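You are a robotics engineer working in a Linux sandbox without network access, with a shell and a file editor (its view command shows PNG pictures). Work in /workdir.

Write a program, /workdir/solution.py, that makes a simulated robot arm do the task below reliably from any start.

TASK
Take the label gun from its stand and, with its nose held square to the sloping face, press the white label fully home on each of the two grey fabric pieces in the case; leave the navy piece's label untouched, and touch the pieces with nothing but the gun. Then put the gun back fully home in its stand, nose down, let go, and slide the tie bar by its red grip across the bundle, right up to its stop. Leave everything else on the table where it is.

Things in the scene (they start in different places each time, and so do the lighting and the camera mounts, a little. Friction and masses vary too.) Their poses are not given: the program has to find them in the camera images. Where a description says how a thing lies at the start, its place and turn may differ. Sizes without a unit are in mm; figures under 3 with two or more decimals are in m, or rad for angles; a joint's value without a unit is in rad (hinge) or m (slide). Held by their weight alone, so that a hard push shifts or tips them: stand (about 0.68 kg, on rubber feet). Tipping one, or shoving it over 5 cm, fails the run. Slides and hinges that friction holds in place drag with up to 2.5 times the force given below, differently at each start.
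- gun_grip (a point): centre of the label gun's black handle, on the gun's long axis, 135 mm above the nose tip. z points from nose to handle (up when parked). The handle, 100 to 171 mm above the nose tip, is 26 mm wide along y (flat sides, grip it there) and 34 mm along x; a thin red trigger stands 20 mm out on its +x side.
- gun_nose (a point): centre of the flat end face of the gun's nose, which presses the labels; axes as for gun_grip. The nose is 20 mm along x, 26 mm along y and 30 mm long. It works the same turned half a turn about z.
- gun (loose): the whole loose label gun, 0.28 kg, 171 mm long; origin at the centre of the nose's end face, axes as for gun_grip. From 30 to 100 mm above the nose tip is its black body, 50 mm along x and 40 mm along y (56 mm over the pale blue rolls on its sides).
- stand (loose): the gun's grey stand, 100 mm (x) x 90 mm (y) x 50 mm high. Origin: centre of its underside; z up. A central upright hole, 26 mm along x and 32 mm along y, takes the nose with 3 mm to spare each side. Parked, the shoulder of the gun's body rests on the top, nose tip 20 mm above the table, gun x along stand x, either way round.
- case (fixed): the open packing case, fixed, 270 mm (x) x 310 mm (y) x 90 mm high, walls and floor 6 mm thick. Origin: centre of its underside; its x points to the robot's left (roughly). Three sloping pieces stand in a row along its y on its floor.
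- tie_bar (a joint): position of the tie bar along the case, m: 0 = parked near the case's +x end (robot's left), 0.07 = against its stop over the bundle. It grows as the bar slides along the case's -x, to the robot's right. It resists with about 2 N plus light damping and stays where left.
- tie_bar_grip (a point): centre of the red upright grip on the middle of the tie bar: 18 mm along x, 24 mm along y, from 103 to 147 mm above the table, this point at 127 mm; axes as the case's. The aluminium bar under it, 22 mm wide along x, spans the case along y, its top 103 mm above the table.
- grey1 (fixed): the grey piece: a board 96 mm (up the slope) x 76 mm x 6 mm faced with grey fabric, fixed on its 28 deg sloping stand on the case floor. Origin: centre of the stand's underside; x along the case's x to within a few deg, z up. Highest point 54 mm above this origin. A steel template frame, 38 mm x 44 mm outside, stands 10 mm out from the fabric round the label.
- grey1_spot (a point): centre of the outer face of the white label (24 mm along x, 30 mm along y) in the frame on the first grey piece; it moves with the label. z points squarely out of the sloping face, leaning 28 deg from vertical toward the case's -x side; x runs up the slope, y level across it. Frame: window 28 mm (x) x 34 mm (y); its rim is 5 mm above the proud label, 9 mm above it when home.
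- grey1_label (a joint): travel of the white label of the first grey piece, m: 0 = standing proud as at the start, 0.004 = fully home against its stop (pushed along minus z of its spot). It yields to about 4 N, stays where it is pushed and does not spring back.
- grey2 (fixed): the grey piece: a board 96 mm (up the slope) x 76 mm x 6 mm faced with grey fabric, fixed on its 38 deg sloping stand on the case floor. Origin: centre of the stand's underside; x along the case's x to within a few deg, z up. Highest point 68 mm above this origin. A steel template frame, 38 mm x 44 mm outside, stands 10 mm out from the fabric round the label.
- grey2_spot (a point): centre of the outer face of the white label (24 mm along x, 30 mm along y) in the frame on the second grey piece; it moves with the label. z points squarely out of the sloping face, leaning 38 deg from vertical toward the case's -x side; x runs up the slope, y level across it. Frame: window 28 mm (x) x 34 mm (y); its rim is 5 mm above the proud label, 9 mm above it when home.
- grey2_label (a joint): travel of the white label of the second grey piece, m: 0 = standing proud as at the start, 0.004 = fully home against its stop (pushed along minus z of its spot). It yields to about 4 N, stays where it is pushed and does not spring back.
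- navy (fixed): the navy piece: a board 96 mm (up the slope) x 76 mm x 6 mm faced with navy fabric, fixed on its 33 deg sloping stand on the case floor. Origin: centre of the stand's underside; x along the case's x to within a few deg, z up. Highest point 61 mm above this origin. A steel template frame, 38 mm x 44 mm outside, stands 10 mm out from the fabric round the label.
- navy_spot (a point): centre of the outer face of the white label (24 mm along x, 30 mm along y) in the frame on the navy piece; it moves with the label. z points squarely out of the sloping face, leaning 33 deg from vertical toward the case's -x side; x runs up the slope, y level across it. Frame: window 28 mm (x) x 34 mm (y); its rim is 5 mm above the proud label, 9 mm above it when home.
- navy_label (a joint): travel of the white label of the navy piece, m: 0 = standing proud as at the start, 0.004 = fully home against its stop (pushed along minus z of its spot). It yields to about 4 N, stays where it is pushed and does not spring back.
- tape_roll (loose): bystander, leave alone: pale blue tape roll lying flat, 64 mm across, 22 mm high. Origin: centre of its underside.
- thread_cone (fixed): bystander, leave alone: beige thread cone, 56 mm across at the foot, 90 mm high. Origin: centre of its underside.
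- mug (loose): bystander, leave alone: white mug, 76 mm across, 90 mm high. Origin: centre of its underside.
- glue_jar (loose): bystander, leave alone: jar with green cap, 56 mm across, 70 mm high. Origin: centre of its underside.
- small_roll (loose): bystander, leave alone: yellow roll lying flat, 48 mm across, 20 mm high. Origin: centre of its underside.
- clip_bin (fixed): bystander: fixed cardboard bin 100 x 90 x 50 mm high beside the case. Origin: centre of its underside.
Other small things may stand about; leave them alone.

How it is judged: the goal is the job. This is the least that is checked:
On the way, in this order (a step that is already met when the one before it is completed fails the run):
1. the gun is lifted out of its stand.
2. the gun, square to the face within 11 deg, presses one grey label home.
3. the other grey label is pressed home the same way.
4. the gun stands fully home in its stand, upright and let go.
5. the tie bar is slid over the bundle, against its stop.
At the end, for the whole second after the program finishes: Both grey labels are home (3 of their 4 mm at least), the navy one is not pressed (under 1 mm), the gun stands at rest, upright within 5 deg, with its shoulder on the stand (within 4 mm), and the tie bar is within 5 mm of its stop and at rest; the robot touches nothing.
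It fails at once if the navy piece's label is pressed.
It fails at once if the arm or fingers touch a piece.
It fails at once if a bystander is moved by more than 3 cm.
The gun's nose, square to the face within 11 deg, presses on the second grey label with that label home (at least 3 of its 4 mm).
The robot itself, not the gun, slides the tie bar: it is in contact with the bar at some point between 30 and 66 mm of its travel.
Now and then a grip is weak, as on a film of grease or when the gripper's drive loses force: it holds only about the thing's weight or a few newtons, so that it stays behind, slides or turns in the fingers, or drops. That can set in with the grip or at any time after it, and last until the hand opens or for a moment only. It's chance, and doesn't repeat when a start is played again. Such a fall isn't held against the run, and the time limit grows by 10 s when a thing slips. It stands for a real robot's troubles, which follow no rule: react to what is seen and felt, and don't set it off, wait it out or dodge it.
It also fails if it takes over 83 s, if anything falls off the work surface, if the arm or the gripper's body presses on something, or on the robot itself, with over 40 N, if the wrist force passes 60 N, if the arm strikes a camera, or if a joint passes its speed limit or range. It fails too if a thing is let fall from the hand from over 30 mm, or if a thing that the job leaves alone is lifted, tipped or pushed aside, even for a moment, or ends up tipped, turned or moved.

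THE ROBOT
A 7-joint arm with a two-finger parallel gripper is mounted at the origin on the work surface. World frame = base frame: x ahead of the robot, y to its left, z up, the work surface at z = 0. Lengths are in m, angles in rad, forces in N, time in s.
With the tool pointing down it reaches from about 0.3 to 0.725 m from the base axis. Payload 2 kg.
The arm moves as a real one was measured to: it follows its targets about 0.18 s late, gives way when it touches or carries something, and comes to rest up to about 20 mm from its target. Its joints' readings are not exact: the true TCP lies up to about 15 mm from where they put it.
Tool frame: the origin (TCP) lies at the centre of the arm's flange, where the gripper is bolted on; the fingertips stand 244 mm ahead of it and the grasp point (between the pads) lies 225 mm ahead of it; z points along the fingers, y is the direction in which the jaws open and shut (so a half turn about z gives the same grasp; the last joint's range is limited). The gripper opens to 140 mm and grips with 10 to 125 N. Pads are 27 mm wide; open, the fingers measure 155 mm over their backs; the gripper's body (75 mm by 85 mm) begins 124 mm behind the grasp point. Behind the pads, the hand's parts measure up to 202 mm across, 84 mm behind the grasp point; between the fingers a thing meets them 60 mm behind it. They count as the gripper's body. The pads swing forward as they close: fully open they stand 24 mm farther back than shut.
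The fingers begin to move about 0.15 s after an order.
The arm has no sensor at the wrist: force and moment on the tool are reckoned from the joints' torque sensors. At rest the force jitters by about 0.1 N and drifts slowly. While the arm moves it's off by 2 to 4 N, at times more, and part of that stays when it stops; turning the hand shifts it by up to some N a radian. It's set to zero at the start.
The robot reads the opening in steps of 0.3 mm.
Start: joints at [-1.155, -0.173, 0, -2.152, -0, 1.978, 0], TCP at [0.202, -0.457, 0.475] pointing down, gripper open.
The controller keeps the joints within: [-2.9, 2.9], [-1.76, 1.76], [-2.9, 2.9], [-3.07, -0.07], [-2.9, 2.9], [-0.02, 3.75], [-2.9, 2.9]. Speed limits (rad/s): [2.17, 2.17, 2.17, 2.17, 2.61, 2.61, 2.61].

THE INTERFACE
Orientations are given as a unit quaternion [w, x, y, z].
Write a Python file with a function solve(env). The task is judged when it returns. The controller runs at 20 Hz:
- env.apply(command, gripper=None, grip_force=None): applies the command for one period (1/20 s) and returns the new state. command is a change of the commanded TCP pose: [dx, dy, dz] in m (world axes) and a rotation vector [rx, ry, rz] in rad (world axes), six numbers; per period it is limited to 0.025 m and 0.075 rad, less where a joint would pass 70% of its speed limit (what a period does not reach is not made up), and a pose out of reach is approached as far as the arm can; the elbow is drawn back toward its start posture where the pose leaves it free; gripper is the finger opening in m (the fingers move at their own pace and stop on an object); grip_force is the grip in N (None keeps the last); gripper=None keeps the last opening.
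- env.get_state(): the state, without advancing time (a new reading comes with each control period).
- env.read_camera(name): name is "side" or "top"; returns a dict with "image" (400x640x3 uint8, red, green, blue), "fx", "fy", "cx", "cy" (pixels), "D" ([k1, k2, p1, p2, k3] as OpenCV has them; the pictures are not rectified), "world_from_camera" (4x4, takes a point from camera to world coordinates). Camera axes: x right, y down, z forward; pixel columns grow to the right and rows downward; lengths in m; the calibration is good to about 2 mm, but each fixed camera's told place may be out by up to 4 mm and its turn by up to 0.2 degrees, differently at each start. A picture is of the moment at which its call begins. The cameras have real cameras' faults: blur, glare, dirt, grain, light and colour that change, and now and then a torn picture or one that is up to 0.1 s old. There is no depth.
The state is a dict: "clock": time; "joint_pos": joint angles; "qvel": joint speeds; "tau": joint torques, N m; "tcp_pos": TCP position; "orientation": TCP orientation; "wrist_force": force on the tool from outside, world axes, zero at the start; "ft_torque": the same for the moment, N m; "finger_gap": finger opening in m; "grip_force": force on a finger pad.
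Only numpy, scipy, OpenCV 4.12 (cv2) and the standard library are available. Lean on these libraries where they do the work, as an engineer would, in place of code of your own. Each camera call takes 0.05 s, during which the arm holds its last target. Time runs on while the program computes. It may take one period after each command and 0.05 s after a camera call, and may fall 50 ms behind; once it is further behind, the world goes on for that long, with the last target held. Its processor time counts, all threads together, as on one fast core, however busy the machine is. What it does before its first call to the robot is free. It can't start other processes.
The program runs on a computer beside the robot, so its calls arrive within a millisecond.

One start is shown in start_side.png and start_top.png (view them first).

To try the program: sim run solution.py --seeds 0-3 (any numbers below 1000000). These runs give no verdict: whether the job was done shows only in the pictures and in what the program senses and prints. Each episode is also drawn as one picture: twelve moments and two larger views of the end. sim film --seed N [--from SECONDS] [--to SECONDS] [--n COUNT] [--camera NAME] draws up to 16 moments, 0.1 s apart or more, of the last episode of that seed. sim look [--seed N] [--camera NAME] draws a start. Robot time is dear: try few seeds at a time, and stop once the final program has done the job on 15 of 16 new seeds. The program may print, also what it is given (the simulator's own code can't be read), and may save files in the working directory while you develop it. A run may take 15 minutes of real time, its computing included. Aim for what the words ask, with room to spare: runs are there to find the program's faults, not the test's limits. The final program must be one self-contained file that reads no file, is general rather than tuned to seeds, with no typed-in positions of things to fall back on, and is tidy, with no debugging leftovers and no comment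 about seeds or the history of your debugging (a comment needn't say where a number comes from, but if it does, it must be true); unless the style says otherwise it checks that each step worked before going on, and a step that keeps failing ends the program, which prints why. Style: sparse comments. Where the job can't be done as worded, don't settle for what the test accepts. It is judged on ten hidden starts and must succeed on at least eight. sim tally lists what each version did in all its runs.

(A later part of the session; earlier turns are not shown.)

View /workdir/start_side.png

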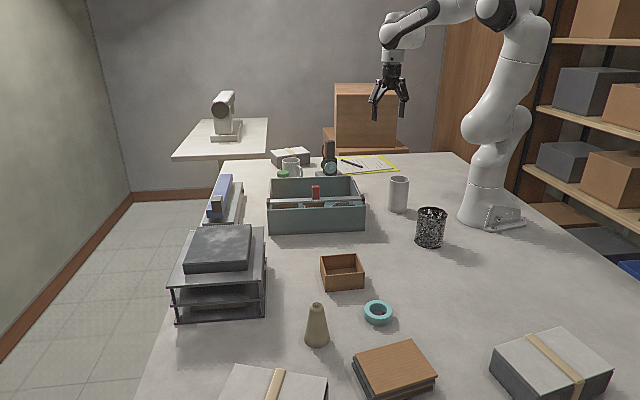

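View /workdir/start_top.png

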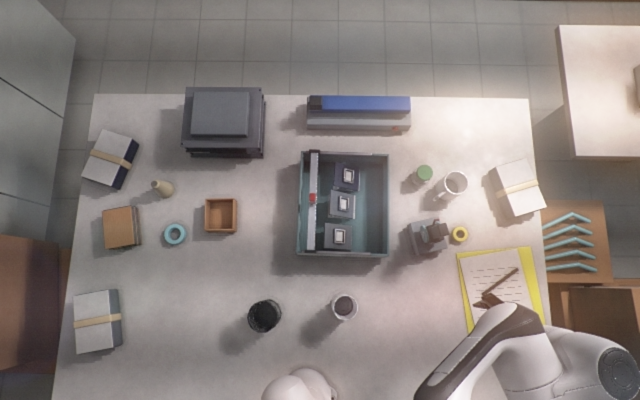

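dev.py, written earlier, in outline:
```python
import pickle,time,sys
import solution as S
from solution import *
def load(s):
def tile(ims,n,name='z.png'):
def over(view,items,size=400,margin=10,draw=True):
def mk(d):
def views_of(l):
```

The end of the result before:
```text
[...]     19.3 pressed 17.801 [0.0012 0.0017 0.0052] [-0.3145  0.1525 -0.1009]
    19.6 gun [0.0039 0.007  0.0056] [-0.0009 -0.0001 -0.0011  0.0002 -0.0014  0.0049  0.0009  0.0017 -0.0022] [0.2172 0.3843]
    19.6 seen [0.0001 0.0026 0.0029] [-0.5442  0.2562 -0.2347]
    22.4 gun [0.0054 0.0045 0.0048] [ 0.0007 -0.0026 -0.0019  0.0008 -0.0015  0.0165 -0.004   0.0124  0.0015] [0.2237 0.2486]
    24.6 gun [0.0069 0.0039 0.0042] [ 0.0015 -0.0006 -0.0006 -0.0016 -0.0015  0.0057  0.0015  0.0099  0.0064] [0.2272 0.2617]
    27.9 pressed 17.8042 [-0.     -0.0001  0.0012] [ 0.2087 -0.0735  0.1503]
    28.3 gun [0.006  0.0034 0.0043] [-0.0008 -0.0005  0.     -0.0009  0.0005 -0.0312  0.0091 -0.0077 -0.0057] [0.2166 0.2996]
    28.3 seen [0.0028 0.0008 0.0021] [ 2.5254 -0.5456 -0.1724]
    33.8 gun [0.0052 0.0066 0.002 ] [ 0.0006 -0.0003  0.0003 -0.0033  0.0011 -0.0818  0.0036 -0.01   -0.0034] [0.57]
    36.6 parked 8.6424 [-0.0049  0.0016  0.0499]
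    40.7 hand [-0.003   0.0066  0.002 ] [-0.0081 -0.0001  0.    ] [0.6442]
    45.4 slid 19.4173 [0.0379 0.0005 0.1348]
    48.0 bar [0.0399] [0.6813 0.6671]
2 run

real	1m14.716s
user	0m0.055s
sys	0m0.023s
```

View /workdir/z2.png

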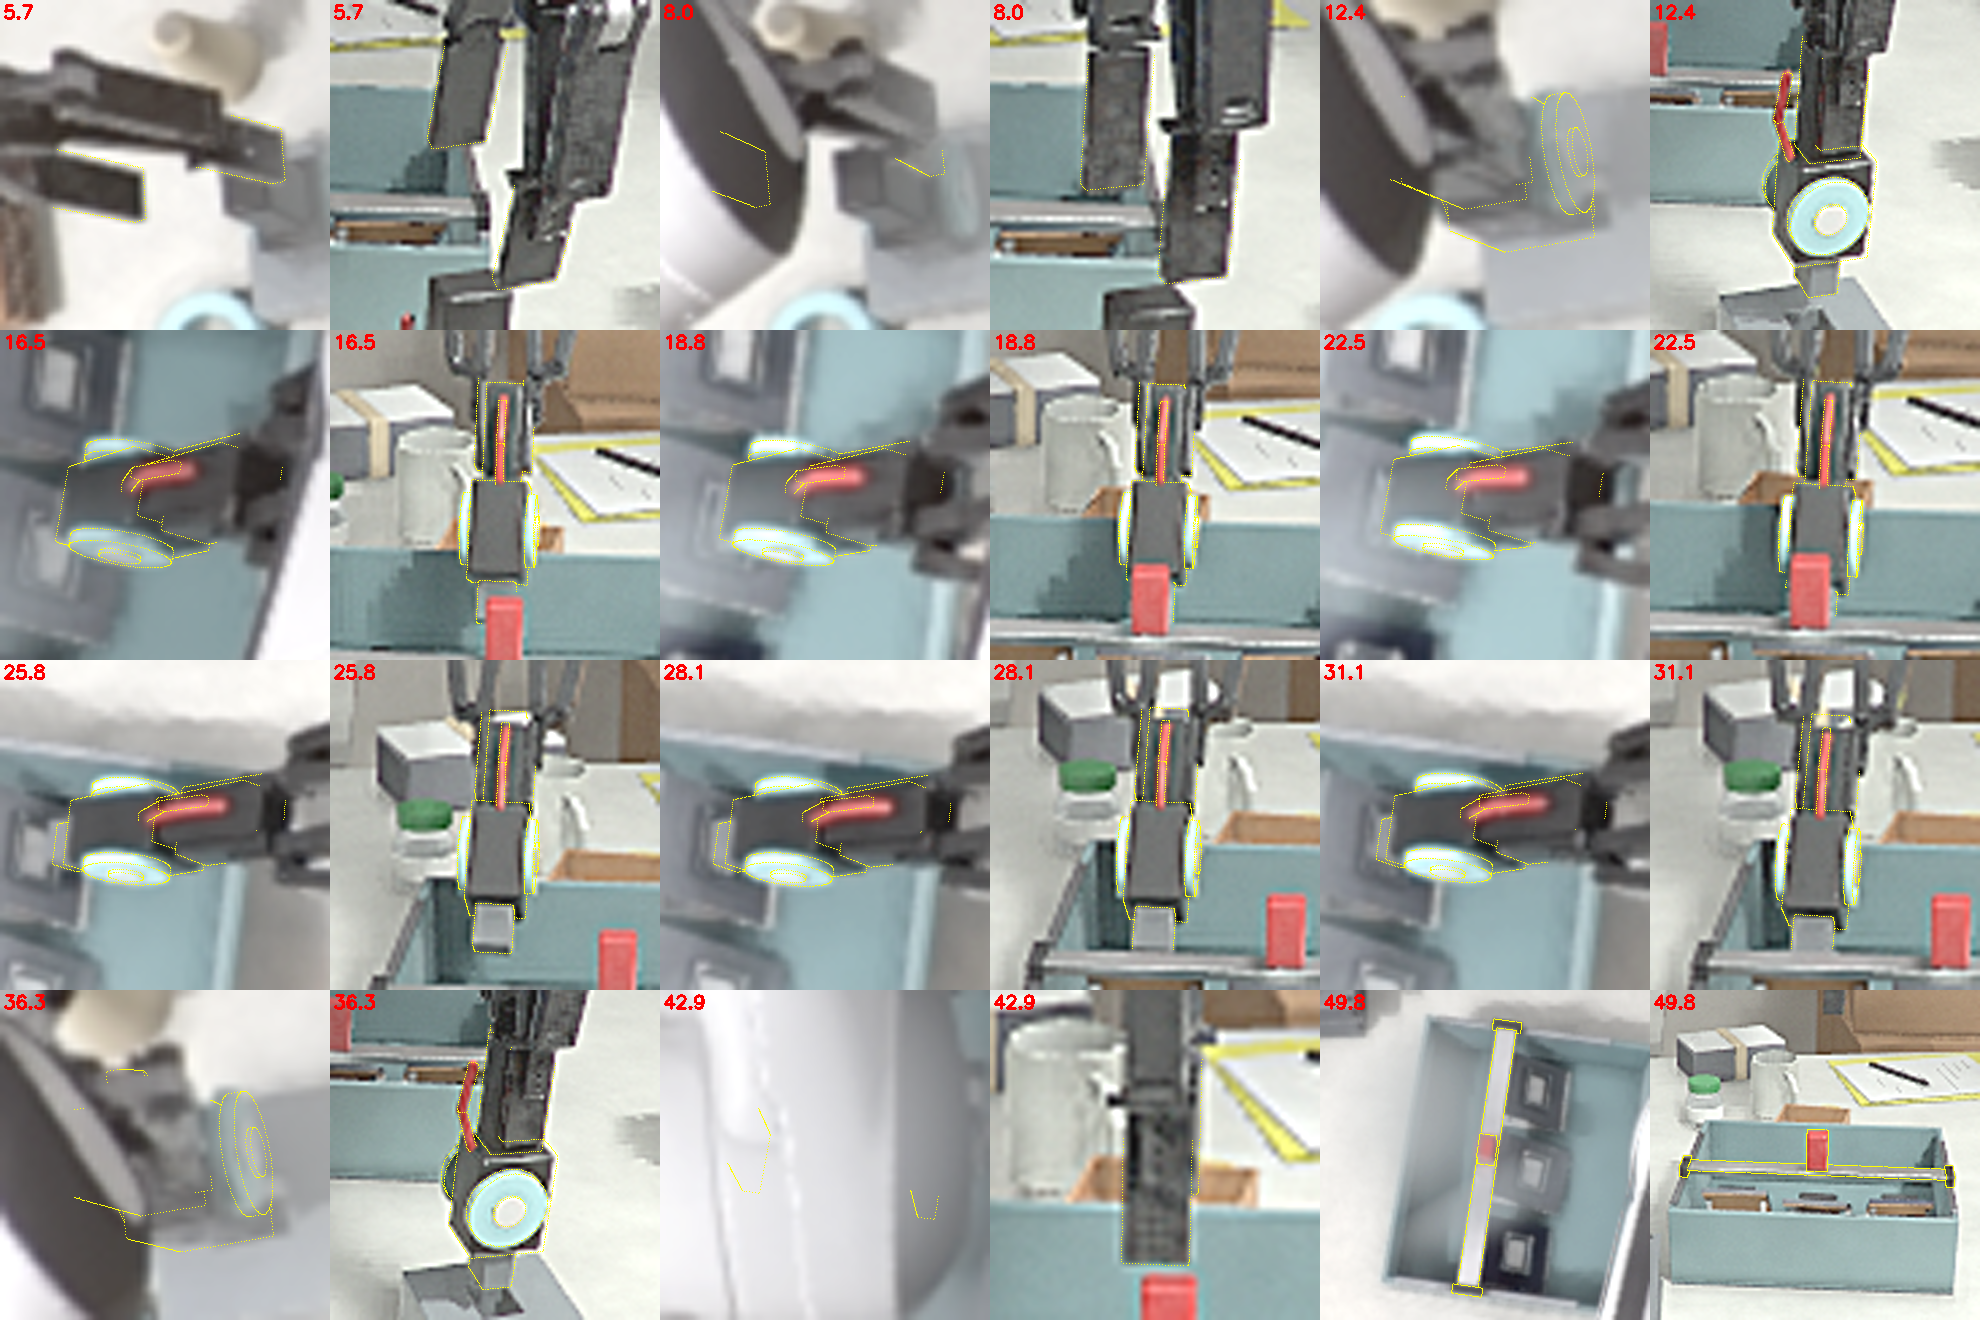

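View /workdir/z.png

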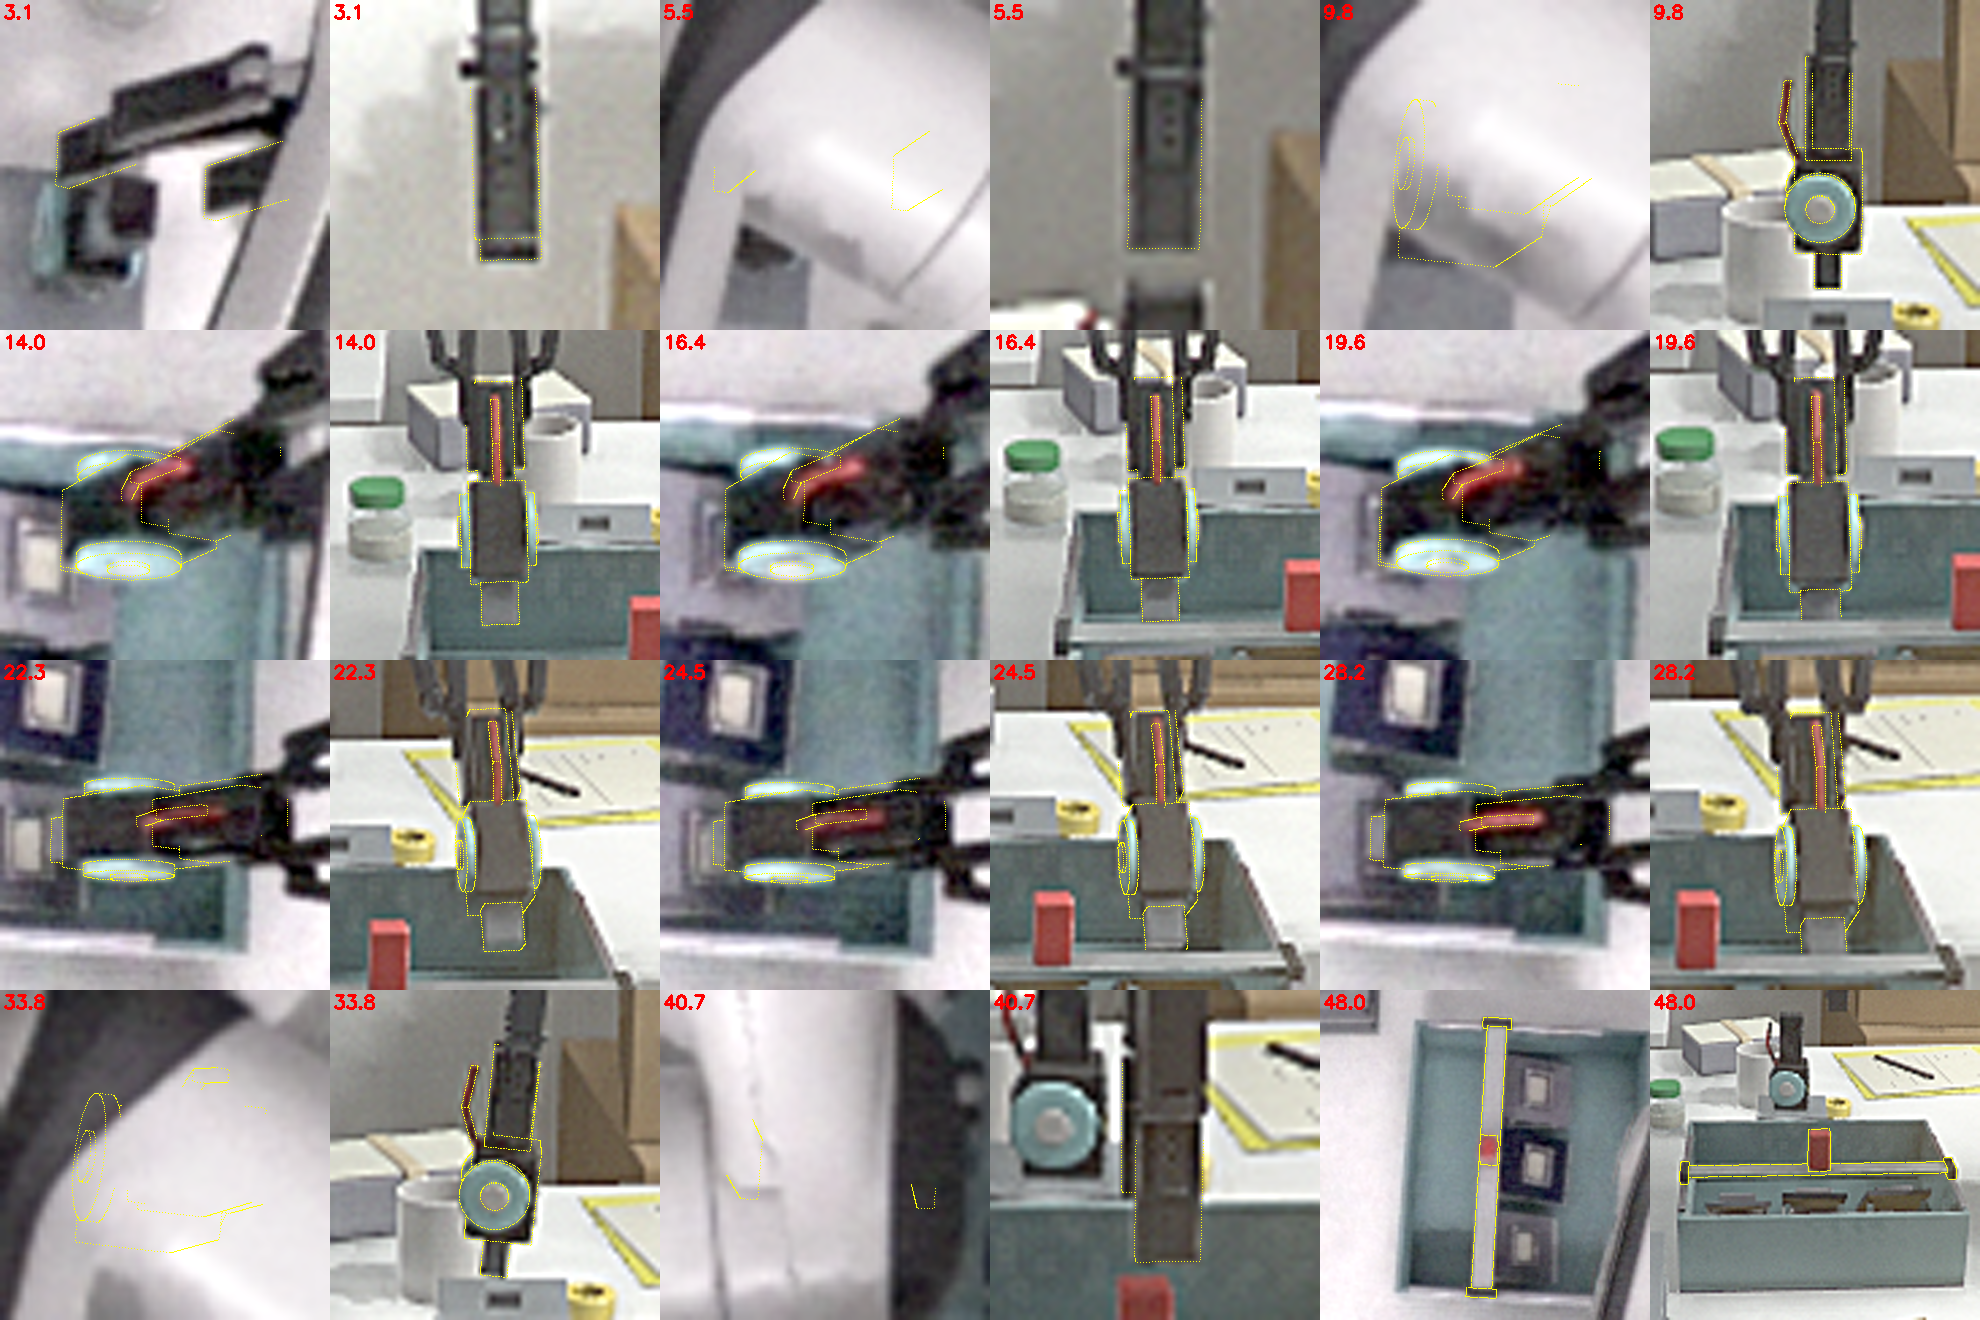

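```bash
cd /workdir; cat > tr.py <<'E'
from dev import *
L=log(sys.argv[1]);t0,t1=map(float,sys.argv[2:4]);k=int(sys.argv[4]) if len(sys.argv)>4 else 2
np.set_printoptions(precision=1,suppress=True,sign=' ',formatter={'float':lambda v:'%6.1f'%v})
for s,T,F,trim,tw in L['steps'][::k]:
    if t0<s['clock']<t1:
        R=T[:3,:3]
        print('%.2f'%s['clock'],'z%6.1f'%(F[2,3]*1000),'err',(inv(T)@F)[:3,3]*1000,'rot',np.degrees(turn(T,F))@R,'trim',trim@R*1000,'F',s['wrist_force']@R,'%.1f %.0f'%(s['finger_gap']*1000,s['grip_force']))
E
python3 tr.py 6 14 19.5; python3 tr.py 6 32.5 37.5
```

```text
14.15 z  75.3 err [   0.5    0.5    0.1] rot [   0.7    0.3   -0.3] trim [   7.2   -4.1   10.9] F [  -5.1    3.5   -2.1] 25.4 68
14.25 z  75.5 err [   0.3    0.3    6.4] rot [   0.6    0.8   -0.3] trim [   7.1   -4.3   11.1] F [  -5.1    3.5   -2.4] 25.4 68
14.35 z  75.2 err [   0.8    0.2   14.4] rot [   0.6    1.3   -0.3] trim [   7.1   -4.4   11.1] F [  -4.0    2.9   -1.9] 25.4 68
14.45 z  72.6 err [   1.9    0.5   18.4] rot [   0.5    1.6   -0.3] trim [   7.0   -4.4   10.6] F [  -4.2    4.2   -0.8] 25.4 68
14.55 z  66.8 err [   2.5    1.5   14.5] rot [   0.5    1.3   -0.3] trim [   6.6   -4.6    9.3] F [  -5.0    3.9   -1.1] 25.4 68
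14.65 z  59.3 err [   1.8    2.7    6.3] rot [   0.6    0.9   -0.3] trim [   5.8   -5.3    6.8] F [  -5.2    2.8   -1.3] 25.4 68
14.75 z  52.3 err [  -0.2    3.4   -0.5] rot [   0.7    0.6   -0.3] trim [   5.3   -6.4    5.1] F [  -5.2    3.8   -1.8] 25.4 68
14.85 z  48.1 err [  -1.8    3.1   -4.4] rot [   0.7    0.5   -0.4] trim [   5.5   -7.8    5.8] F [  -4.3    4.5   -1.8] 25.4 68
14.95 z  47.3 err [  -1.9    3.0   -5.3] rot [   0.7    0.4   -0.4] trim [   6.3   -9.0    7.7] F [  -3.5    3.9   -1.5] 25.4 68
15.05 z  48.3 err [  -1.6    1.7   -4.3] rot [   0.6    0.4   -0.4] trim [   7.0  -10.1    9.7] F [  -5.5    3.5   -1.9] 25.4 68
15.15 z  49.9 err [  -1.6   -0.3   -2.5] rot [   0.4    0.5   -0.3] trim [   7.7  -10.6   11.3] F [  -4.3    3.0   -1.7] 25.4 68
15.25 z  51.4 err [  -1.6   -2.3   -0.8] rot [   0.2    0.5   -0.2] trim [   8.3  -10.2   12.1] F [  -4.1    3.0   -1.0] 25.4 68
15.35 z  52.0 err [  -1.3   -3.0   -0.2] rot [   0.1    0.5   -0.2] trim [   8.9   -9.2   12.4] F [  -4.9    3.2   -1.4] 25.4 68
15.45 z  52.2 err [  -1.1   -3.1   -0.1] rot [   0.1    0.5   -0.2] trim [   9.4   -8.0   12.4] F [  -4.6    2.7   -1.9] 25.4 68
15.55 z  52.4 err [  -0.9   -3.3   -0.0] rot [   0.0    0.5   -0.2] trim [   9.8   -6.7   12.5] F [  -4.6    3.1   -1.8] 25.4 68
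15.65 z  52.8 err [  -0.7   -3.5    0.3] rot [   0.0    0.5   -0.2] trim [  10.2   -5.4   12.5] F [  -4.0    3.7   -1.6] 25.4 68
15.75 z  53.4 err [  -0.4   -3.8    0.8] rot [  -0.0    0.5   -0.2] trim [  10.4   -4.0   12.3] F [  -3.4    3.1   -3.1] 25.4 68
15.85 z  53.9 err [  -0.0   -3.7    1.2] rot [  -0.1    0.5   -0.2] trim [  10.6   -2.4   11.9] F [  -4.6    1.8   -3.1] 25.4 68
15.95 z  54.0 err [   0.7   -2.6    1.0] rot [   0.0    0.5   -0.2] trim [  10.5   -1.0   11.4] F [  -5.4    3.4   -2.2] 25.4 68
16.05 z  53.9 err [   1.5   -0.7    0.4] rot [   0.1    0.4   -0.2] trim [  10.2   -0.2   11.1] F [  -4.7    4.3   -1.9] 25.4 68
16.51 z  54.5 err [   0.4    2.4    0.8] rot [   0.3    1.3   -0.2] trim [   9.5   -0.9   11.4] F [  -4.9    3.6   -1.0] 25.4 68
16.61 z  55.1 err [   0.2    2.1    2.4] rot [   0.2    2.2   -0.2] trim [   9.4   -1.4   11.3] F [  -5.7    2.8   -2.5] 25.4 68
16.71 z  56.2 err [   1.2    0.6    3.2] rot [  -0.2    1.8   -0.2] trim [   8.8   -1.8   11.0] F [  -5.0    1.8   -0.6] 25.4 68
16.81 z  55.5 err [  -0.2    0.4    3.1] rot [  -0.4    1.4   -0.3] trim [   8.4   -2.0    9.9] F [  -5.6    4.5   -1.4] 25.4 68
16.91 z  53.6 err [  -2.0    1.1    1.9] rot [  -0.4    1.2   -0.3] trim [   8.7   -2.2    8.7] F [  -5.0    2.8   -2.2] 25.4 68
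17.01 z  51.8 err [  -2.3    1.7    0.0] rot [  -0.3    1.0   -0.4] trim [   9.6   -2.7    8.1] F [  -5.7    2.9   -2.2] 25.4 68
17.11 z  51.0 err [  -1.9    1.8   -1.1] rot [  -0.2    0.8   -0.4] trim [  10.4   -3.4    8.2] F [  -4.2    2.9   -2.0] 25.4 68
17.21 z  51.1 err [  -1.5    1.6   -1.2] rot [  -0.3    0.8   -0.4] trim [  11.2   -4.1    8.7] F [  -4.4    3.2   -2.0] 25.4 68
17.31 z  51.2 err [  -1.1    1.4   -1.2] rot [  -0.3    0.7   -0.4] trim [  11.7   -4.7    9.2] F [  -4.3    3.8   -2.5] 25.4 68
17.41 z  51.3 err [  -0.8    1.3   -1.2] rot [  -0.3    0.7   -0.4] trim [  12.1   -5.3    9.7] F [  -4.0    3.2   -2.4] 25.4 68
17.51 z  51.5 err [  -0.6    1.2   -1.2] rot [  -0.3    0.7   -0.4] trim [  12.5   -5.8   10.2] F [  -4.2    3.3   -2.2] 25.4 68
17.61 z  52.0 err [  -0.3    0.9   -0.9] rot [  -0.3    0.7   -0.3] trim [  12.7   -6.3   10.6] F [  -4.8    4.0   -3.5] 25.4 68
17.71 z  52.7 err [   0.1    0.7   -0.2] rot [  -0.3    0.7   -0.3] trim [  12.7   -6.6   10.8] F [  -4.9    3.6   -3.2] 25.4 68
17.81 z  53.2 err [   0.3    0.4    3.3] rot [  -0.3    0.7   -0.3] trim [  12.7   -6.8   10.8] F [  -5.0    3.8   -2.3] 25.4 68
17.91 z  53.1 err [   0.5    0.4    6.1] rot [  -0.3    0.7   -0.3] trim [  12.6   -7.0   10.8] F [  -4.4    3.4   -2.1] 25.4 68
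18.01 z  52.4 err [   1.0    0.7    8.0] rot [  -0.3    0.6   -0.2] trim [  12.4   -7.1   10.8] F [  -5.3    4.7   -2.4] 25.4 68
18.11 z  50.9 err [   1.6    1.2    8.9] rot [  -0.1    0.5   -0.2] trim [  12.0   -7.4   10.8] F [  -4.9    4.1   -2.5] 25.4 68
18.21 z  48.7 err [   2.0    2.1    9.2] rot [   0.1    0.3   -0.2] trim [  11.5   -7.8   10.8] F [  -3.3    2.9   -1.4] 25.4 68
18.31 z  48.2 err [   1.9    2.0   11.8] rot [   0.1    0.3   -0.2] trim [  10.9   -8.5   10.8] F [  -3.5    4.7    3.5] 25.4 68
18.41 z  48.2 err [   1.9    2.0   14.7] rot [   0.1    0.3   -0.2] trim [  10.3   -9.1   10.8] F [  -3.9    4.7    4.5] 25.4 68
18.51 z  48.1 err [   1.9    2.1   17.6] rot [   0.1    0.3   -0.3] trim [   9.7   -9.8   10.8] F [  -4.3    4.8    6.1] 25.4 68
18.61 z  48.0 err [   1.8    2.1   20.5] rot [   0.1    0.3   -0.3] trim [   9.1  -10.4   10.8] F [  -4.2    5.1    7.6] 25.4 69
18.71 z  47.9 err [   1.7    2.0   23.5] rot [   0.1    0.3   -0.2] trim [   8.5  -11.1   10.8] F [  -4.5    5.1    9.2] 25.4 69
18.81 z  47.8 err [   1.7    1.9   26.4] rot [   0.1    0.3   -0.2] trim [   7.9  -11.7   10.8] F [  -4.9    5.7   10.9] 25.4 69
18.91 z  47.7 err [   1.6    1.9   29.3] rot [   0.1    0.3   -0.2] trim [   7.4  -12.4   10.8] F [  -5.1    6.0   12.0] 25.4 69
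19.01 z  47.6 err [   1.5    1.8   32.3] rot [   0.1    0.3   -0.2] trim [   6.9  -12.9   10.8] F [  -4.9    6.9   14.1] 25.4 69
19.11 z  47.5 err [   1.3    1.7   32.2] rot [   0.1    0.3   -0.2] trim [   6.4  -13.6   10.8] F [  -4.5    6.6   15.0] 25.4 70
19.21 z  47.4 err [   1.2    1.7   32.2] rot [   0.1    0.3   -0.2] trim [   5.9  -14.3   10.8] F [  -3.8    6.1   14.9] 25.4 70
32.51 z  72.2 err [   3.2   -2.4    2.2] rot [   1.1   -0.7    0.5] trim [   1.3   -7.4   15.4] F [  -3.6    0.0   -2.5] 25.4 68
32.61 z  74.6 err [   4.7   -1.5    4.6] rot [   0.9   -0.9    0.6] trim [  -0.2   -6.5   14.3] F [  -4.2   -1.1   -2.3] 25.4 68
32.71 z  74.2 err [   4.5    0.2    4.2] rot [   0.8   -0.8    0.6] trim [  -2.1   -6.1   12.4] F [  -2.9   -1.0   -2.1] 25.4 68
32.81 z  71.4 err [   1.6    1.8    1.4] rot [   0.9   -0.5    0.6] trim [  -3.7   -6.4   10.9] F [  -2.0    1.0   -4.1] 25.4 68
32.91 z  68.5 err [  -1.9    2.1   -1.5] rot [   1.0   -0.1    0.6] trim [  -3.9   -7.1   10.7] F [  -3.5   -0.3   -3.5] 25.4 68
33.01 z  67.5 err [  -3.7    0.9   -2.5] rot [   0.9    0.0    0.5] trim [  -2.9   -7.9   11.5] F [  -3.2   -0.8   -4.1] 25.4 68
33.11 z  67.8 err [  -4.0   -0.1   -2.2] rot [   0.9    0.0    0.4] trim [  -1.4   -8.1   12.5] F [  -2.8   -0.9   -3.5] 25.4 68
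33.21 z  68.4 err [  -3.7    0.1   -1.6] rot [   0.8    0.0    0.4] trim [   0.2   -8.1   13.3] F [  -4.5   -0.7   -4.1] 25.4 68
33.31 z  68.9 err [  -2.9    1.2   -1.1] rot [   0.7   -0.0    0.4] trim [   1.6   -8.2   13.9] F [  -3.8   -1.0   -2.3] 25.4 68
33.41 z  69.3 err [  -2.0    2.2   -0.7] rot [   0.7   -0.0    0.4] trim [   2.6   -8.8   14.2] F [  -3.1   -0.9   -2.2] 25.4 68
33.81 z  72.9 err [  -0.2   -0.2    2.1] rot [   0.5   -0.5    0.2] trim [   4.3   -9.2   13.9] F [  -4.1   -1.0   -1.2] 25.4 68
33.91 z  72.9 err [   3.0   -0.5    8.1] rot [   0.5   -2.3    0.2] trim [   4.1   -9.2   13.8] F [  -3.8   -0.7   -1.1] 25.4 68
34.01 z  72.0 err [   5.0   -1.3   14.0] rot [   0.2   -3.9    0.3] trim [   3.7   -9.1   13.7] F [  -3.1   -0.9   -2.2] 25.4 68
34.11 z  68.6 err [   1.6   -0.4   12.6] rot [  -0.0   -3.2    0.3] trim [   3.6   -9.0   13.1] F [  -2.7   -1.8   -2.6] 25.4 68
34.21 z  63.2 err [   0.1    1.6    7.2] rot [  -0.0   -1.9    0.3] trim [   3.9   -9.1   10.6] F [  -2.7    0.2   -3.5] 25.4 68
34.31 z  57.0 err [   2.1    2.3    1.0] rot [   0.1   -1.4    0.3] trim [   3.7   -9.8    8.3] F [  -2.9    0.3   -3.4] 25.4 68
34.41 z  51.6 err [   2.6    1.5   -4.4] rot [   0.1   -1.1    0.3] trim [   2.8  -10.7    8.5] F [  -2.2    0.4   -2.8] 25.4 68
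34.51 z  49.6 err [   2.0   -0.6   -6.4] rot [   0.2   -0.8    0.2] trim [   1.8  -11.0   10.6] F [  -2.6   -1.2   -3.6] 25.4 68
34.61 z  51.8 err [   1.1   -2.6   -4.2] rot [   0.2   -0.7    0.0] trim [   1.1  -10.6   13.0] F [  -2.8   -0.0   -4.1] 25.4 68
34.71 z  55.2 err [   1.6   -3.5   -0.8] rot [   0.1   -0.7    0.0] trim [   0.6   -9.4   14.4] F [  -4.2   -0.1   -2.2] 25.4 68
34.81 z  57.4 err [   2.9   -3.0    1.4] rot [   0.1   -0.7    0.1] trim [  -0.1   -8.0   14.4] F [  -5.4   -1.6   -3.7] 25.4 68
34.91 z  57.5 err [   3.6   -1.4    1.5] rot [   0.1   -0.7    0.2] trim [  -1.4   -7.0   13.8] F [  -3.5   -0.5   -4.1] 25.4 68
35.01 z  57.5 err [   4.0   -0.2    1.5] rot [   0.1   -0.7    0.2] trim [  -2.9   -6.6   13.2] F [  -3.8   -1.8   -3.1] 25.4 68
35.11 z  57.4 err [   3.9   -0.2    1.4] rot [   0.1   -0.7    0.2] trim [  -4.5   -6.5   12.6] F [  -3.6   -1.1   -2.9] 25.4 68
35.21 z  57.2 err [   3.2   -1.2    1.2] rot [   0.1   -0.7    0.1] trim [  -6.0   -6.3   12.0] F [  -3.6   -0.4   -3.2] 25.4 68
35.31 z  56.5 err [   1.8   -2.1    0.5] rot [   0.1   -0.6    0.0] trim [  -7.1   -5.7   11.6] F [  -4.2   -0.4   -3.0] 25.4 68
35.41 z  55.4 err [   0.4   -2.1   -0.6] rot [   0.1   -0.4   -0.0] trim [  -7.7   -4.8   11.5] F [  -3.1    0.4   -3.9] 25.4 68
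35.51 z  54.7 err [  -0.2   -1.3   -1.3] rot [   0.1   -0.3    0.0] trim [  -7.7   -4.0   11.9] F [  -3.5    0.0   -3.4] 25.4 68
35.61 z  54.6 err [   0.2   -0.2   -1.4] rot [   0.1   -0.3    0.1] trim [  -7.7   -3.6   12.4] F [  -2.6   -1.5   -4.4] 25.4 68
35.71 z  55.2 err [   0.8    0.5    1.2] rot [   0.1   -0.4    0.2] trim [  -7.8   -3.6   12.4] F [  -2.7   -1.5   -2.8] 25.4 68
35.81 z  55.5 err [   0.8    0.6    5.5] rot [   0.1   -0.4    0.2] trim [  -8.1   -3.8   12.4] F [  -3.2   -1.2   -2.2] 25.4 68
35.91 z  54.1 err [  -0.9    0.6    8.1] rot [   0.1   -0.2    0.2] trim [  -8.2   -4.0   12.4] F [  -2.5   -0.4   -2.8] 25.4 68
36.01 z  51.4 err [  -4.3    1.3    9.4] rot [   0.3    0.1    0.1] trim [  -7.7   -4.2   12.4] F [  -3.1   -0.4   -2.7] 25.4 68
36.11 z  50.1 err [  -5.3    1.5   12.1] rot [   0.3    0.2    0.1] trim [  -6.4   -4.6   12.4] F [  -3.9    0.4    1.9] 25.4 68
36.21 z  50.1 err [  -5.2    1.6   16.1] rot [   0.3    0.2    0.1] trim [  -4.9   -5.0   12.4] F [  -4.2   -0.0    1.6] 25.4 68
36.31 z  50.0 err [  -5.1    1.6   20.0] rot [   0.2    0.2    0.1] trim [  -3.5   -5.4   12.4] F [  -5.3   -0.1    3.0] 25.4 68
36.41 z  49.9 err [  -5.0    1.6   19.9] rot [   0.2    0.1    0.1] trim [  -1.8   -6.0   12.4] F [  -4.9   -0.2    4.4] 25.4 68
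36.51 z  49.9 err [  -5.0    1.6   19.9] rot [   0.2    0.2    0.1] trim [   0.2   -6.6   12.4] F [  -5.2   -0.0    4.8] 25.4 68
36.61 z  49.8 err [  -4.5    1.5   18.2] rot [   0.2    0.1    0.1] trim [   1.6   -7.0   10.9] F [  -5.1   -0.4    4.8] 25.4 68
36.71 z  49.7 err [  -2.2    0.7    9.1] rot [   0.1    0.1    0.1] trim [   2.1   -7.2    8.8] F [  -4.6    0.0    6.3] 25.4 69
36.81 z  49.8 err [  -0.1   -0.0    0.9] rot [  -0.0    0.0    0.0] trim [   2.3   -7.2    7.8] F [  -4.8    0.2    5.1] 25.4 69
36.91 z  50.1 err [   0.2   -0.2    0.2] rot [  -0.0   -0.0   -0.0] trim [   2.5   -7.3    7.2] F [  -5.0    0.4    2.1] 25.4 68
37.01 z  50.1 err [   0.2   -0.2    0.3] rot [  -0.0   -0.0   -0.0] trim [   2.5   -7.3    7.2] F [  -4.8    0.4    1.7] 25.4 68
37.11 z  50.3 err [   0.3   -0.7    0.4] rot [  -0.1   -0.0   -0.0] trim [   2.5   -7.3    7.2] F [  -3.7   -0.5   -1.0] 47.7 0
37.21 z  50.3 err [   0.2   -1.0    0.5] rot [  -0.1   -0.0   -0.0] trim [   2.5   -7.3    7.2] F [  -3.7   -0.5   -1.0] 69.5 0
37.31 z  50.3 err [   0.2   -1.1    0.5] rot [  -0.1   -0.0   -0.1] trim [   2.5   -7.3    7.2] F [  -3.4   -0.9   -1.3] 70.0 0
37.41 z 180.5 err [   0.1   -0.8   -1.3] rot [  -0.1   -0.0   -0.0] trim [   2.5   -7.1    7.1] F [  -3.5   -1.1   -1.4] 70.0 0
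```

```bash
cd /workdir; cat > exp2_body.py <<'E'

import pickle
def solve(env):
    LOG=[]
    arm=Arm(env);cmd=arm.reading()
    def step(T):
        nonlocal cmd
        s=env.apply(np.r_[T[:3,3]-cmd[:3,3],turn(cmd,T)],gripper=0.03);cmd=T.copy();LOG.append((cmd,s));return s
    def move(T,dur):
        A=cmd.copy();r=turn(A,T);n=int(dur*20)
        for i in range(1,n+1):
            u=i/n;u=u*u*(3-2*u);step(nudged(A,u*(T[:3,3]-A[:3,3]),r*u))
    rng=np.random.default_rng(1)
    def excite(T,dur):
        w=rng.uniform(1,3.5,(6,2));ph=rng.uniform(0,6,(6,2));w[:,1]*=2.2
        for t in np.arange(0,dur,DT):
            a=(np.sin(w*t+ph)@[1,.35])*min(1,t,dur-t)
            step(nudged(T,a[:3]*.014,a[3:]*.05))
        for i in range(10): step(T)
    A=planar(.5,-.33,0,.53)@DOWN;move(A,2);excite(A,10)
    B=planar(.55,0,1.57,.12)@pose(r=(0,-.58,0))@above(.36)@DOWN;move(B,2.5);excite(B,10)
    pickle.dump(LOG,open('logs/e2_%d.pkl'%int(abs(env.read_camera('top')['world_from_camera'][0][0])*1e4),'wb'))
E
cat solution.py exp2_body.py > exp2.py; sim run exp2.py --seeds 1,2 | grep -v drawn; ls logs
cat > kin.py <<'E'
from dev import *
DH=[(0,.333,0),(0,0,-1),(0,.316,1),(.0825,0,1),(-.0825,.384,-1),(0,0,1),(.088,0,1)]
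def fk(q):
    T=np.eye(4);Z=[];O=[];Fs=[]
    for (a,d,al),x in zip(DH,q):
        ca,sa,c,s=1-abs(al),al,np.cos(x),np.sin(x)
        T=T@np.array([[c,-s,0,a],[s*ca,c*ca,-sa,-sa*d],[s*sa,c*sa,ca,ca*d],[0,0,0,1]]);Z.append(T[:3,2]);O.append(T[:3,3]);Fs.append(T)
    T=T@above(.107);Z=np.array(Z)
    return T,np.vstack([np.cross(Z,T[:3,3]-O).T,Z.T]),Fs
def tcp(s):
    T=pose(s['tcp_pos']);T[:3,:3]=Rot.from_quat(s['orientation'],scalar_first=True).as_matrix();return T
Q0=np.array([-1.155,-0.173,0,-2.152,0,1.978,0])
def ik_step(q,cmd,g):
    T,J,_=fk(q);q=q+g*(np.eye(7)-np.linalg.pinv(J)@J)@(Q0-q)
    for _ in range(3):
        T,J,_=fk(q);q=q+np.linalg.pinv(J)@np.r_[cmd[:3,3]-T[:3,3],turn(T,cmd)]
    return q
def plot(series,name='z.png',W=1800,H=200):
    rows=[]
    for ys in series:
        im=np.full((H,W,3),255,np.uint8);m=max(np.abs(y).max() for y in ys);im[H//2]=180
        for y,c in zip(ys,[(0,0,200),(200,0,0),(0,150,0),(0,0,0)]):
            cv2.polylines(im,[np.c_[np.linspace(0,W,len(y)),H/2-y/m*H*.48].astype(np.int32)],0,c,1,cv2.LINE_AA)
        cv2.putText(im,'%.3g'%m,(2,14),0,.5,0);im[-1]=0;rows.append(im)
    cv2.imwrite(name,np.vstack(rows))
E
cat > id1.py <<'E'
from kin import *
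import glob
LOG=pickle.load(open(sorted(glob.glob('logs/e2_*'))[0],'rb'))
s=LOG[300][1];print(inv(fk(s['joint_pos'])[0])@tcp(s))
q=np.array([s['joint_pos'] for _,s in LOG]);v=np.array([s['qvel'] for _,s in LOG])
for g in (0,.01,.02,.05,.1,.2,.5,1):
    qc=[Q0]
    for c,_ in LOG: qc.append(ik_step(qc[-1],c,g))
    qc=np.array(qc[1:]);e=qc[:-3]-q[3:];print(g,e.std(0),e.mean(0))
    if g==.1: keep=qc
qc=keep
plot([[np.clip(qc[:-2,j]-q[2:,j],-.06,.06),np.clip(v[2:,j]*.15,-.06,.06)] for j in range(7)])
E
python3 id1.py
```

View /workdir/z.png

```text
seed 1: ran (26.85 s)
  peaks (forces smoothed over 0.04 s; joint_speed as a share of its limit): {'wrist_N': 0.88, 'joint_speed': 0.37}
seed 2: ran (26.85 s)
  peaks (forces smoothed over 0.04 s; joint_speed as a share of its limit): {'wrist_N': 0.88, 'joint_speed': 0.36}
2 run
0.pkl
0.txt
6.pkl
6.txt
e1_0.pkl
e1_1.pkl
e2_1025.pkl
e2_398.pkl
[[ 1.  0.  0.  0.]
 [-0.  1.  0.  0.]
 [-0. -0.  1. -0.]
 [ 0.  0.  0.  1.]]
0 [0.0916 0.0215 0.0986 0.0293 0.028  0.0283 0.0338] [-0.2445  0.0074  0.2644  0.0045 -0.042   0.0068  0.0203]
0.01 [0.1161 0.0222 0.1262 0.0295 0.034  0.0307 0.0371] [-0.2811  0.011   0.3043  0.0039 -0.0497  0.0093  0.0256]
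0.02 [0.1208 0.0225 0.1315 0.0296 0.0353 0.0312 0.0379] [-0.2895  0.0119  0.3136  0.0038 -0.0516  0.0099  0.0268]
0.05 [0.1233 0.0227 0.1344 0.0296 0.0362 0.0316 0.0383] [-0.2957  0.0125  0.3204  0.0037 -0.0529  0.0104  0.0278]
0.1 [0.1238 0.0229 0.1352 0.0296 0.0367 0.0317 0.0385] [-0.2978  0.0128  0.3228  0.0036 -0.0535  0.0105  0.0282]
0.2 [0.1241 0.0234 0.1358 0.0296 0.0374 0.0318 0.0387] [-0.2989  0.013   0.324   0.0036 -0.0539  0.0106  0.0284]
0.5 [0.1242 0.0242 0.1363 0.0295 0.0383 0.0317 0.0392] [-0.2995  0.0132  0.3248  0.0036 -0.0542  0.0107  0.0287]
1 [0.1241 0.0246 0.1363 0.0295 0.0386 0.0317 0.0394] [-0.2997  0.0132  0.325   0.0036 -0.0543  0.0107  0.0287]
```

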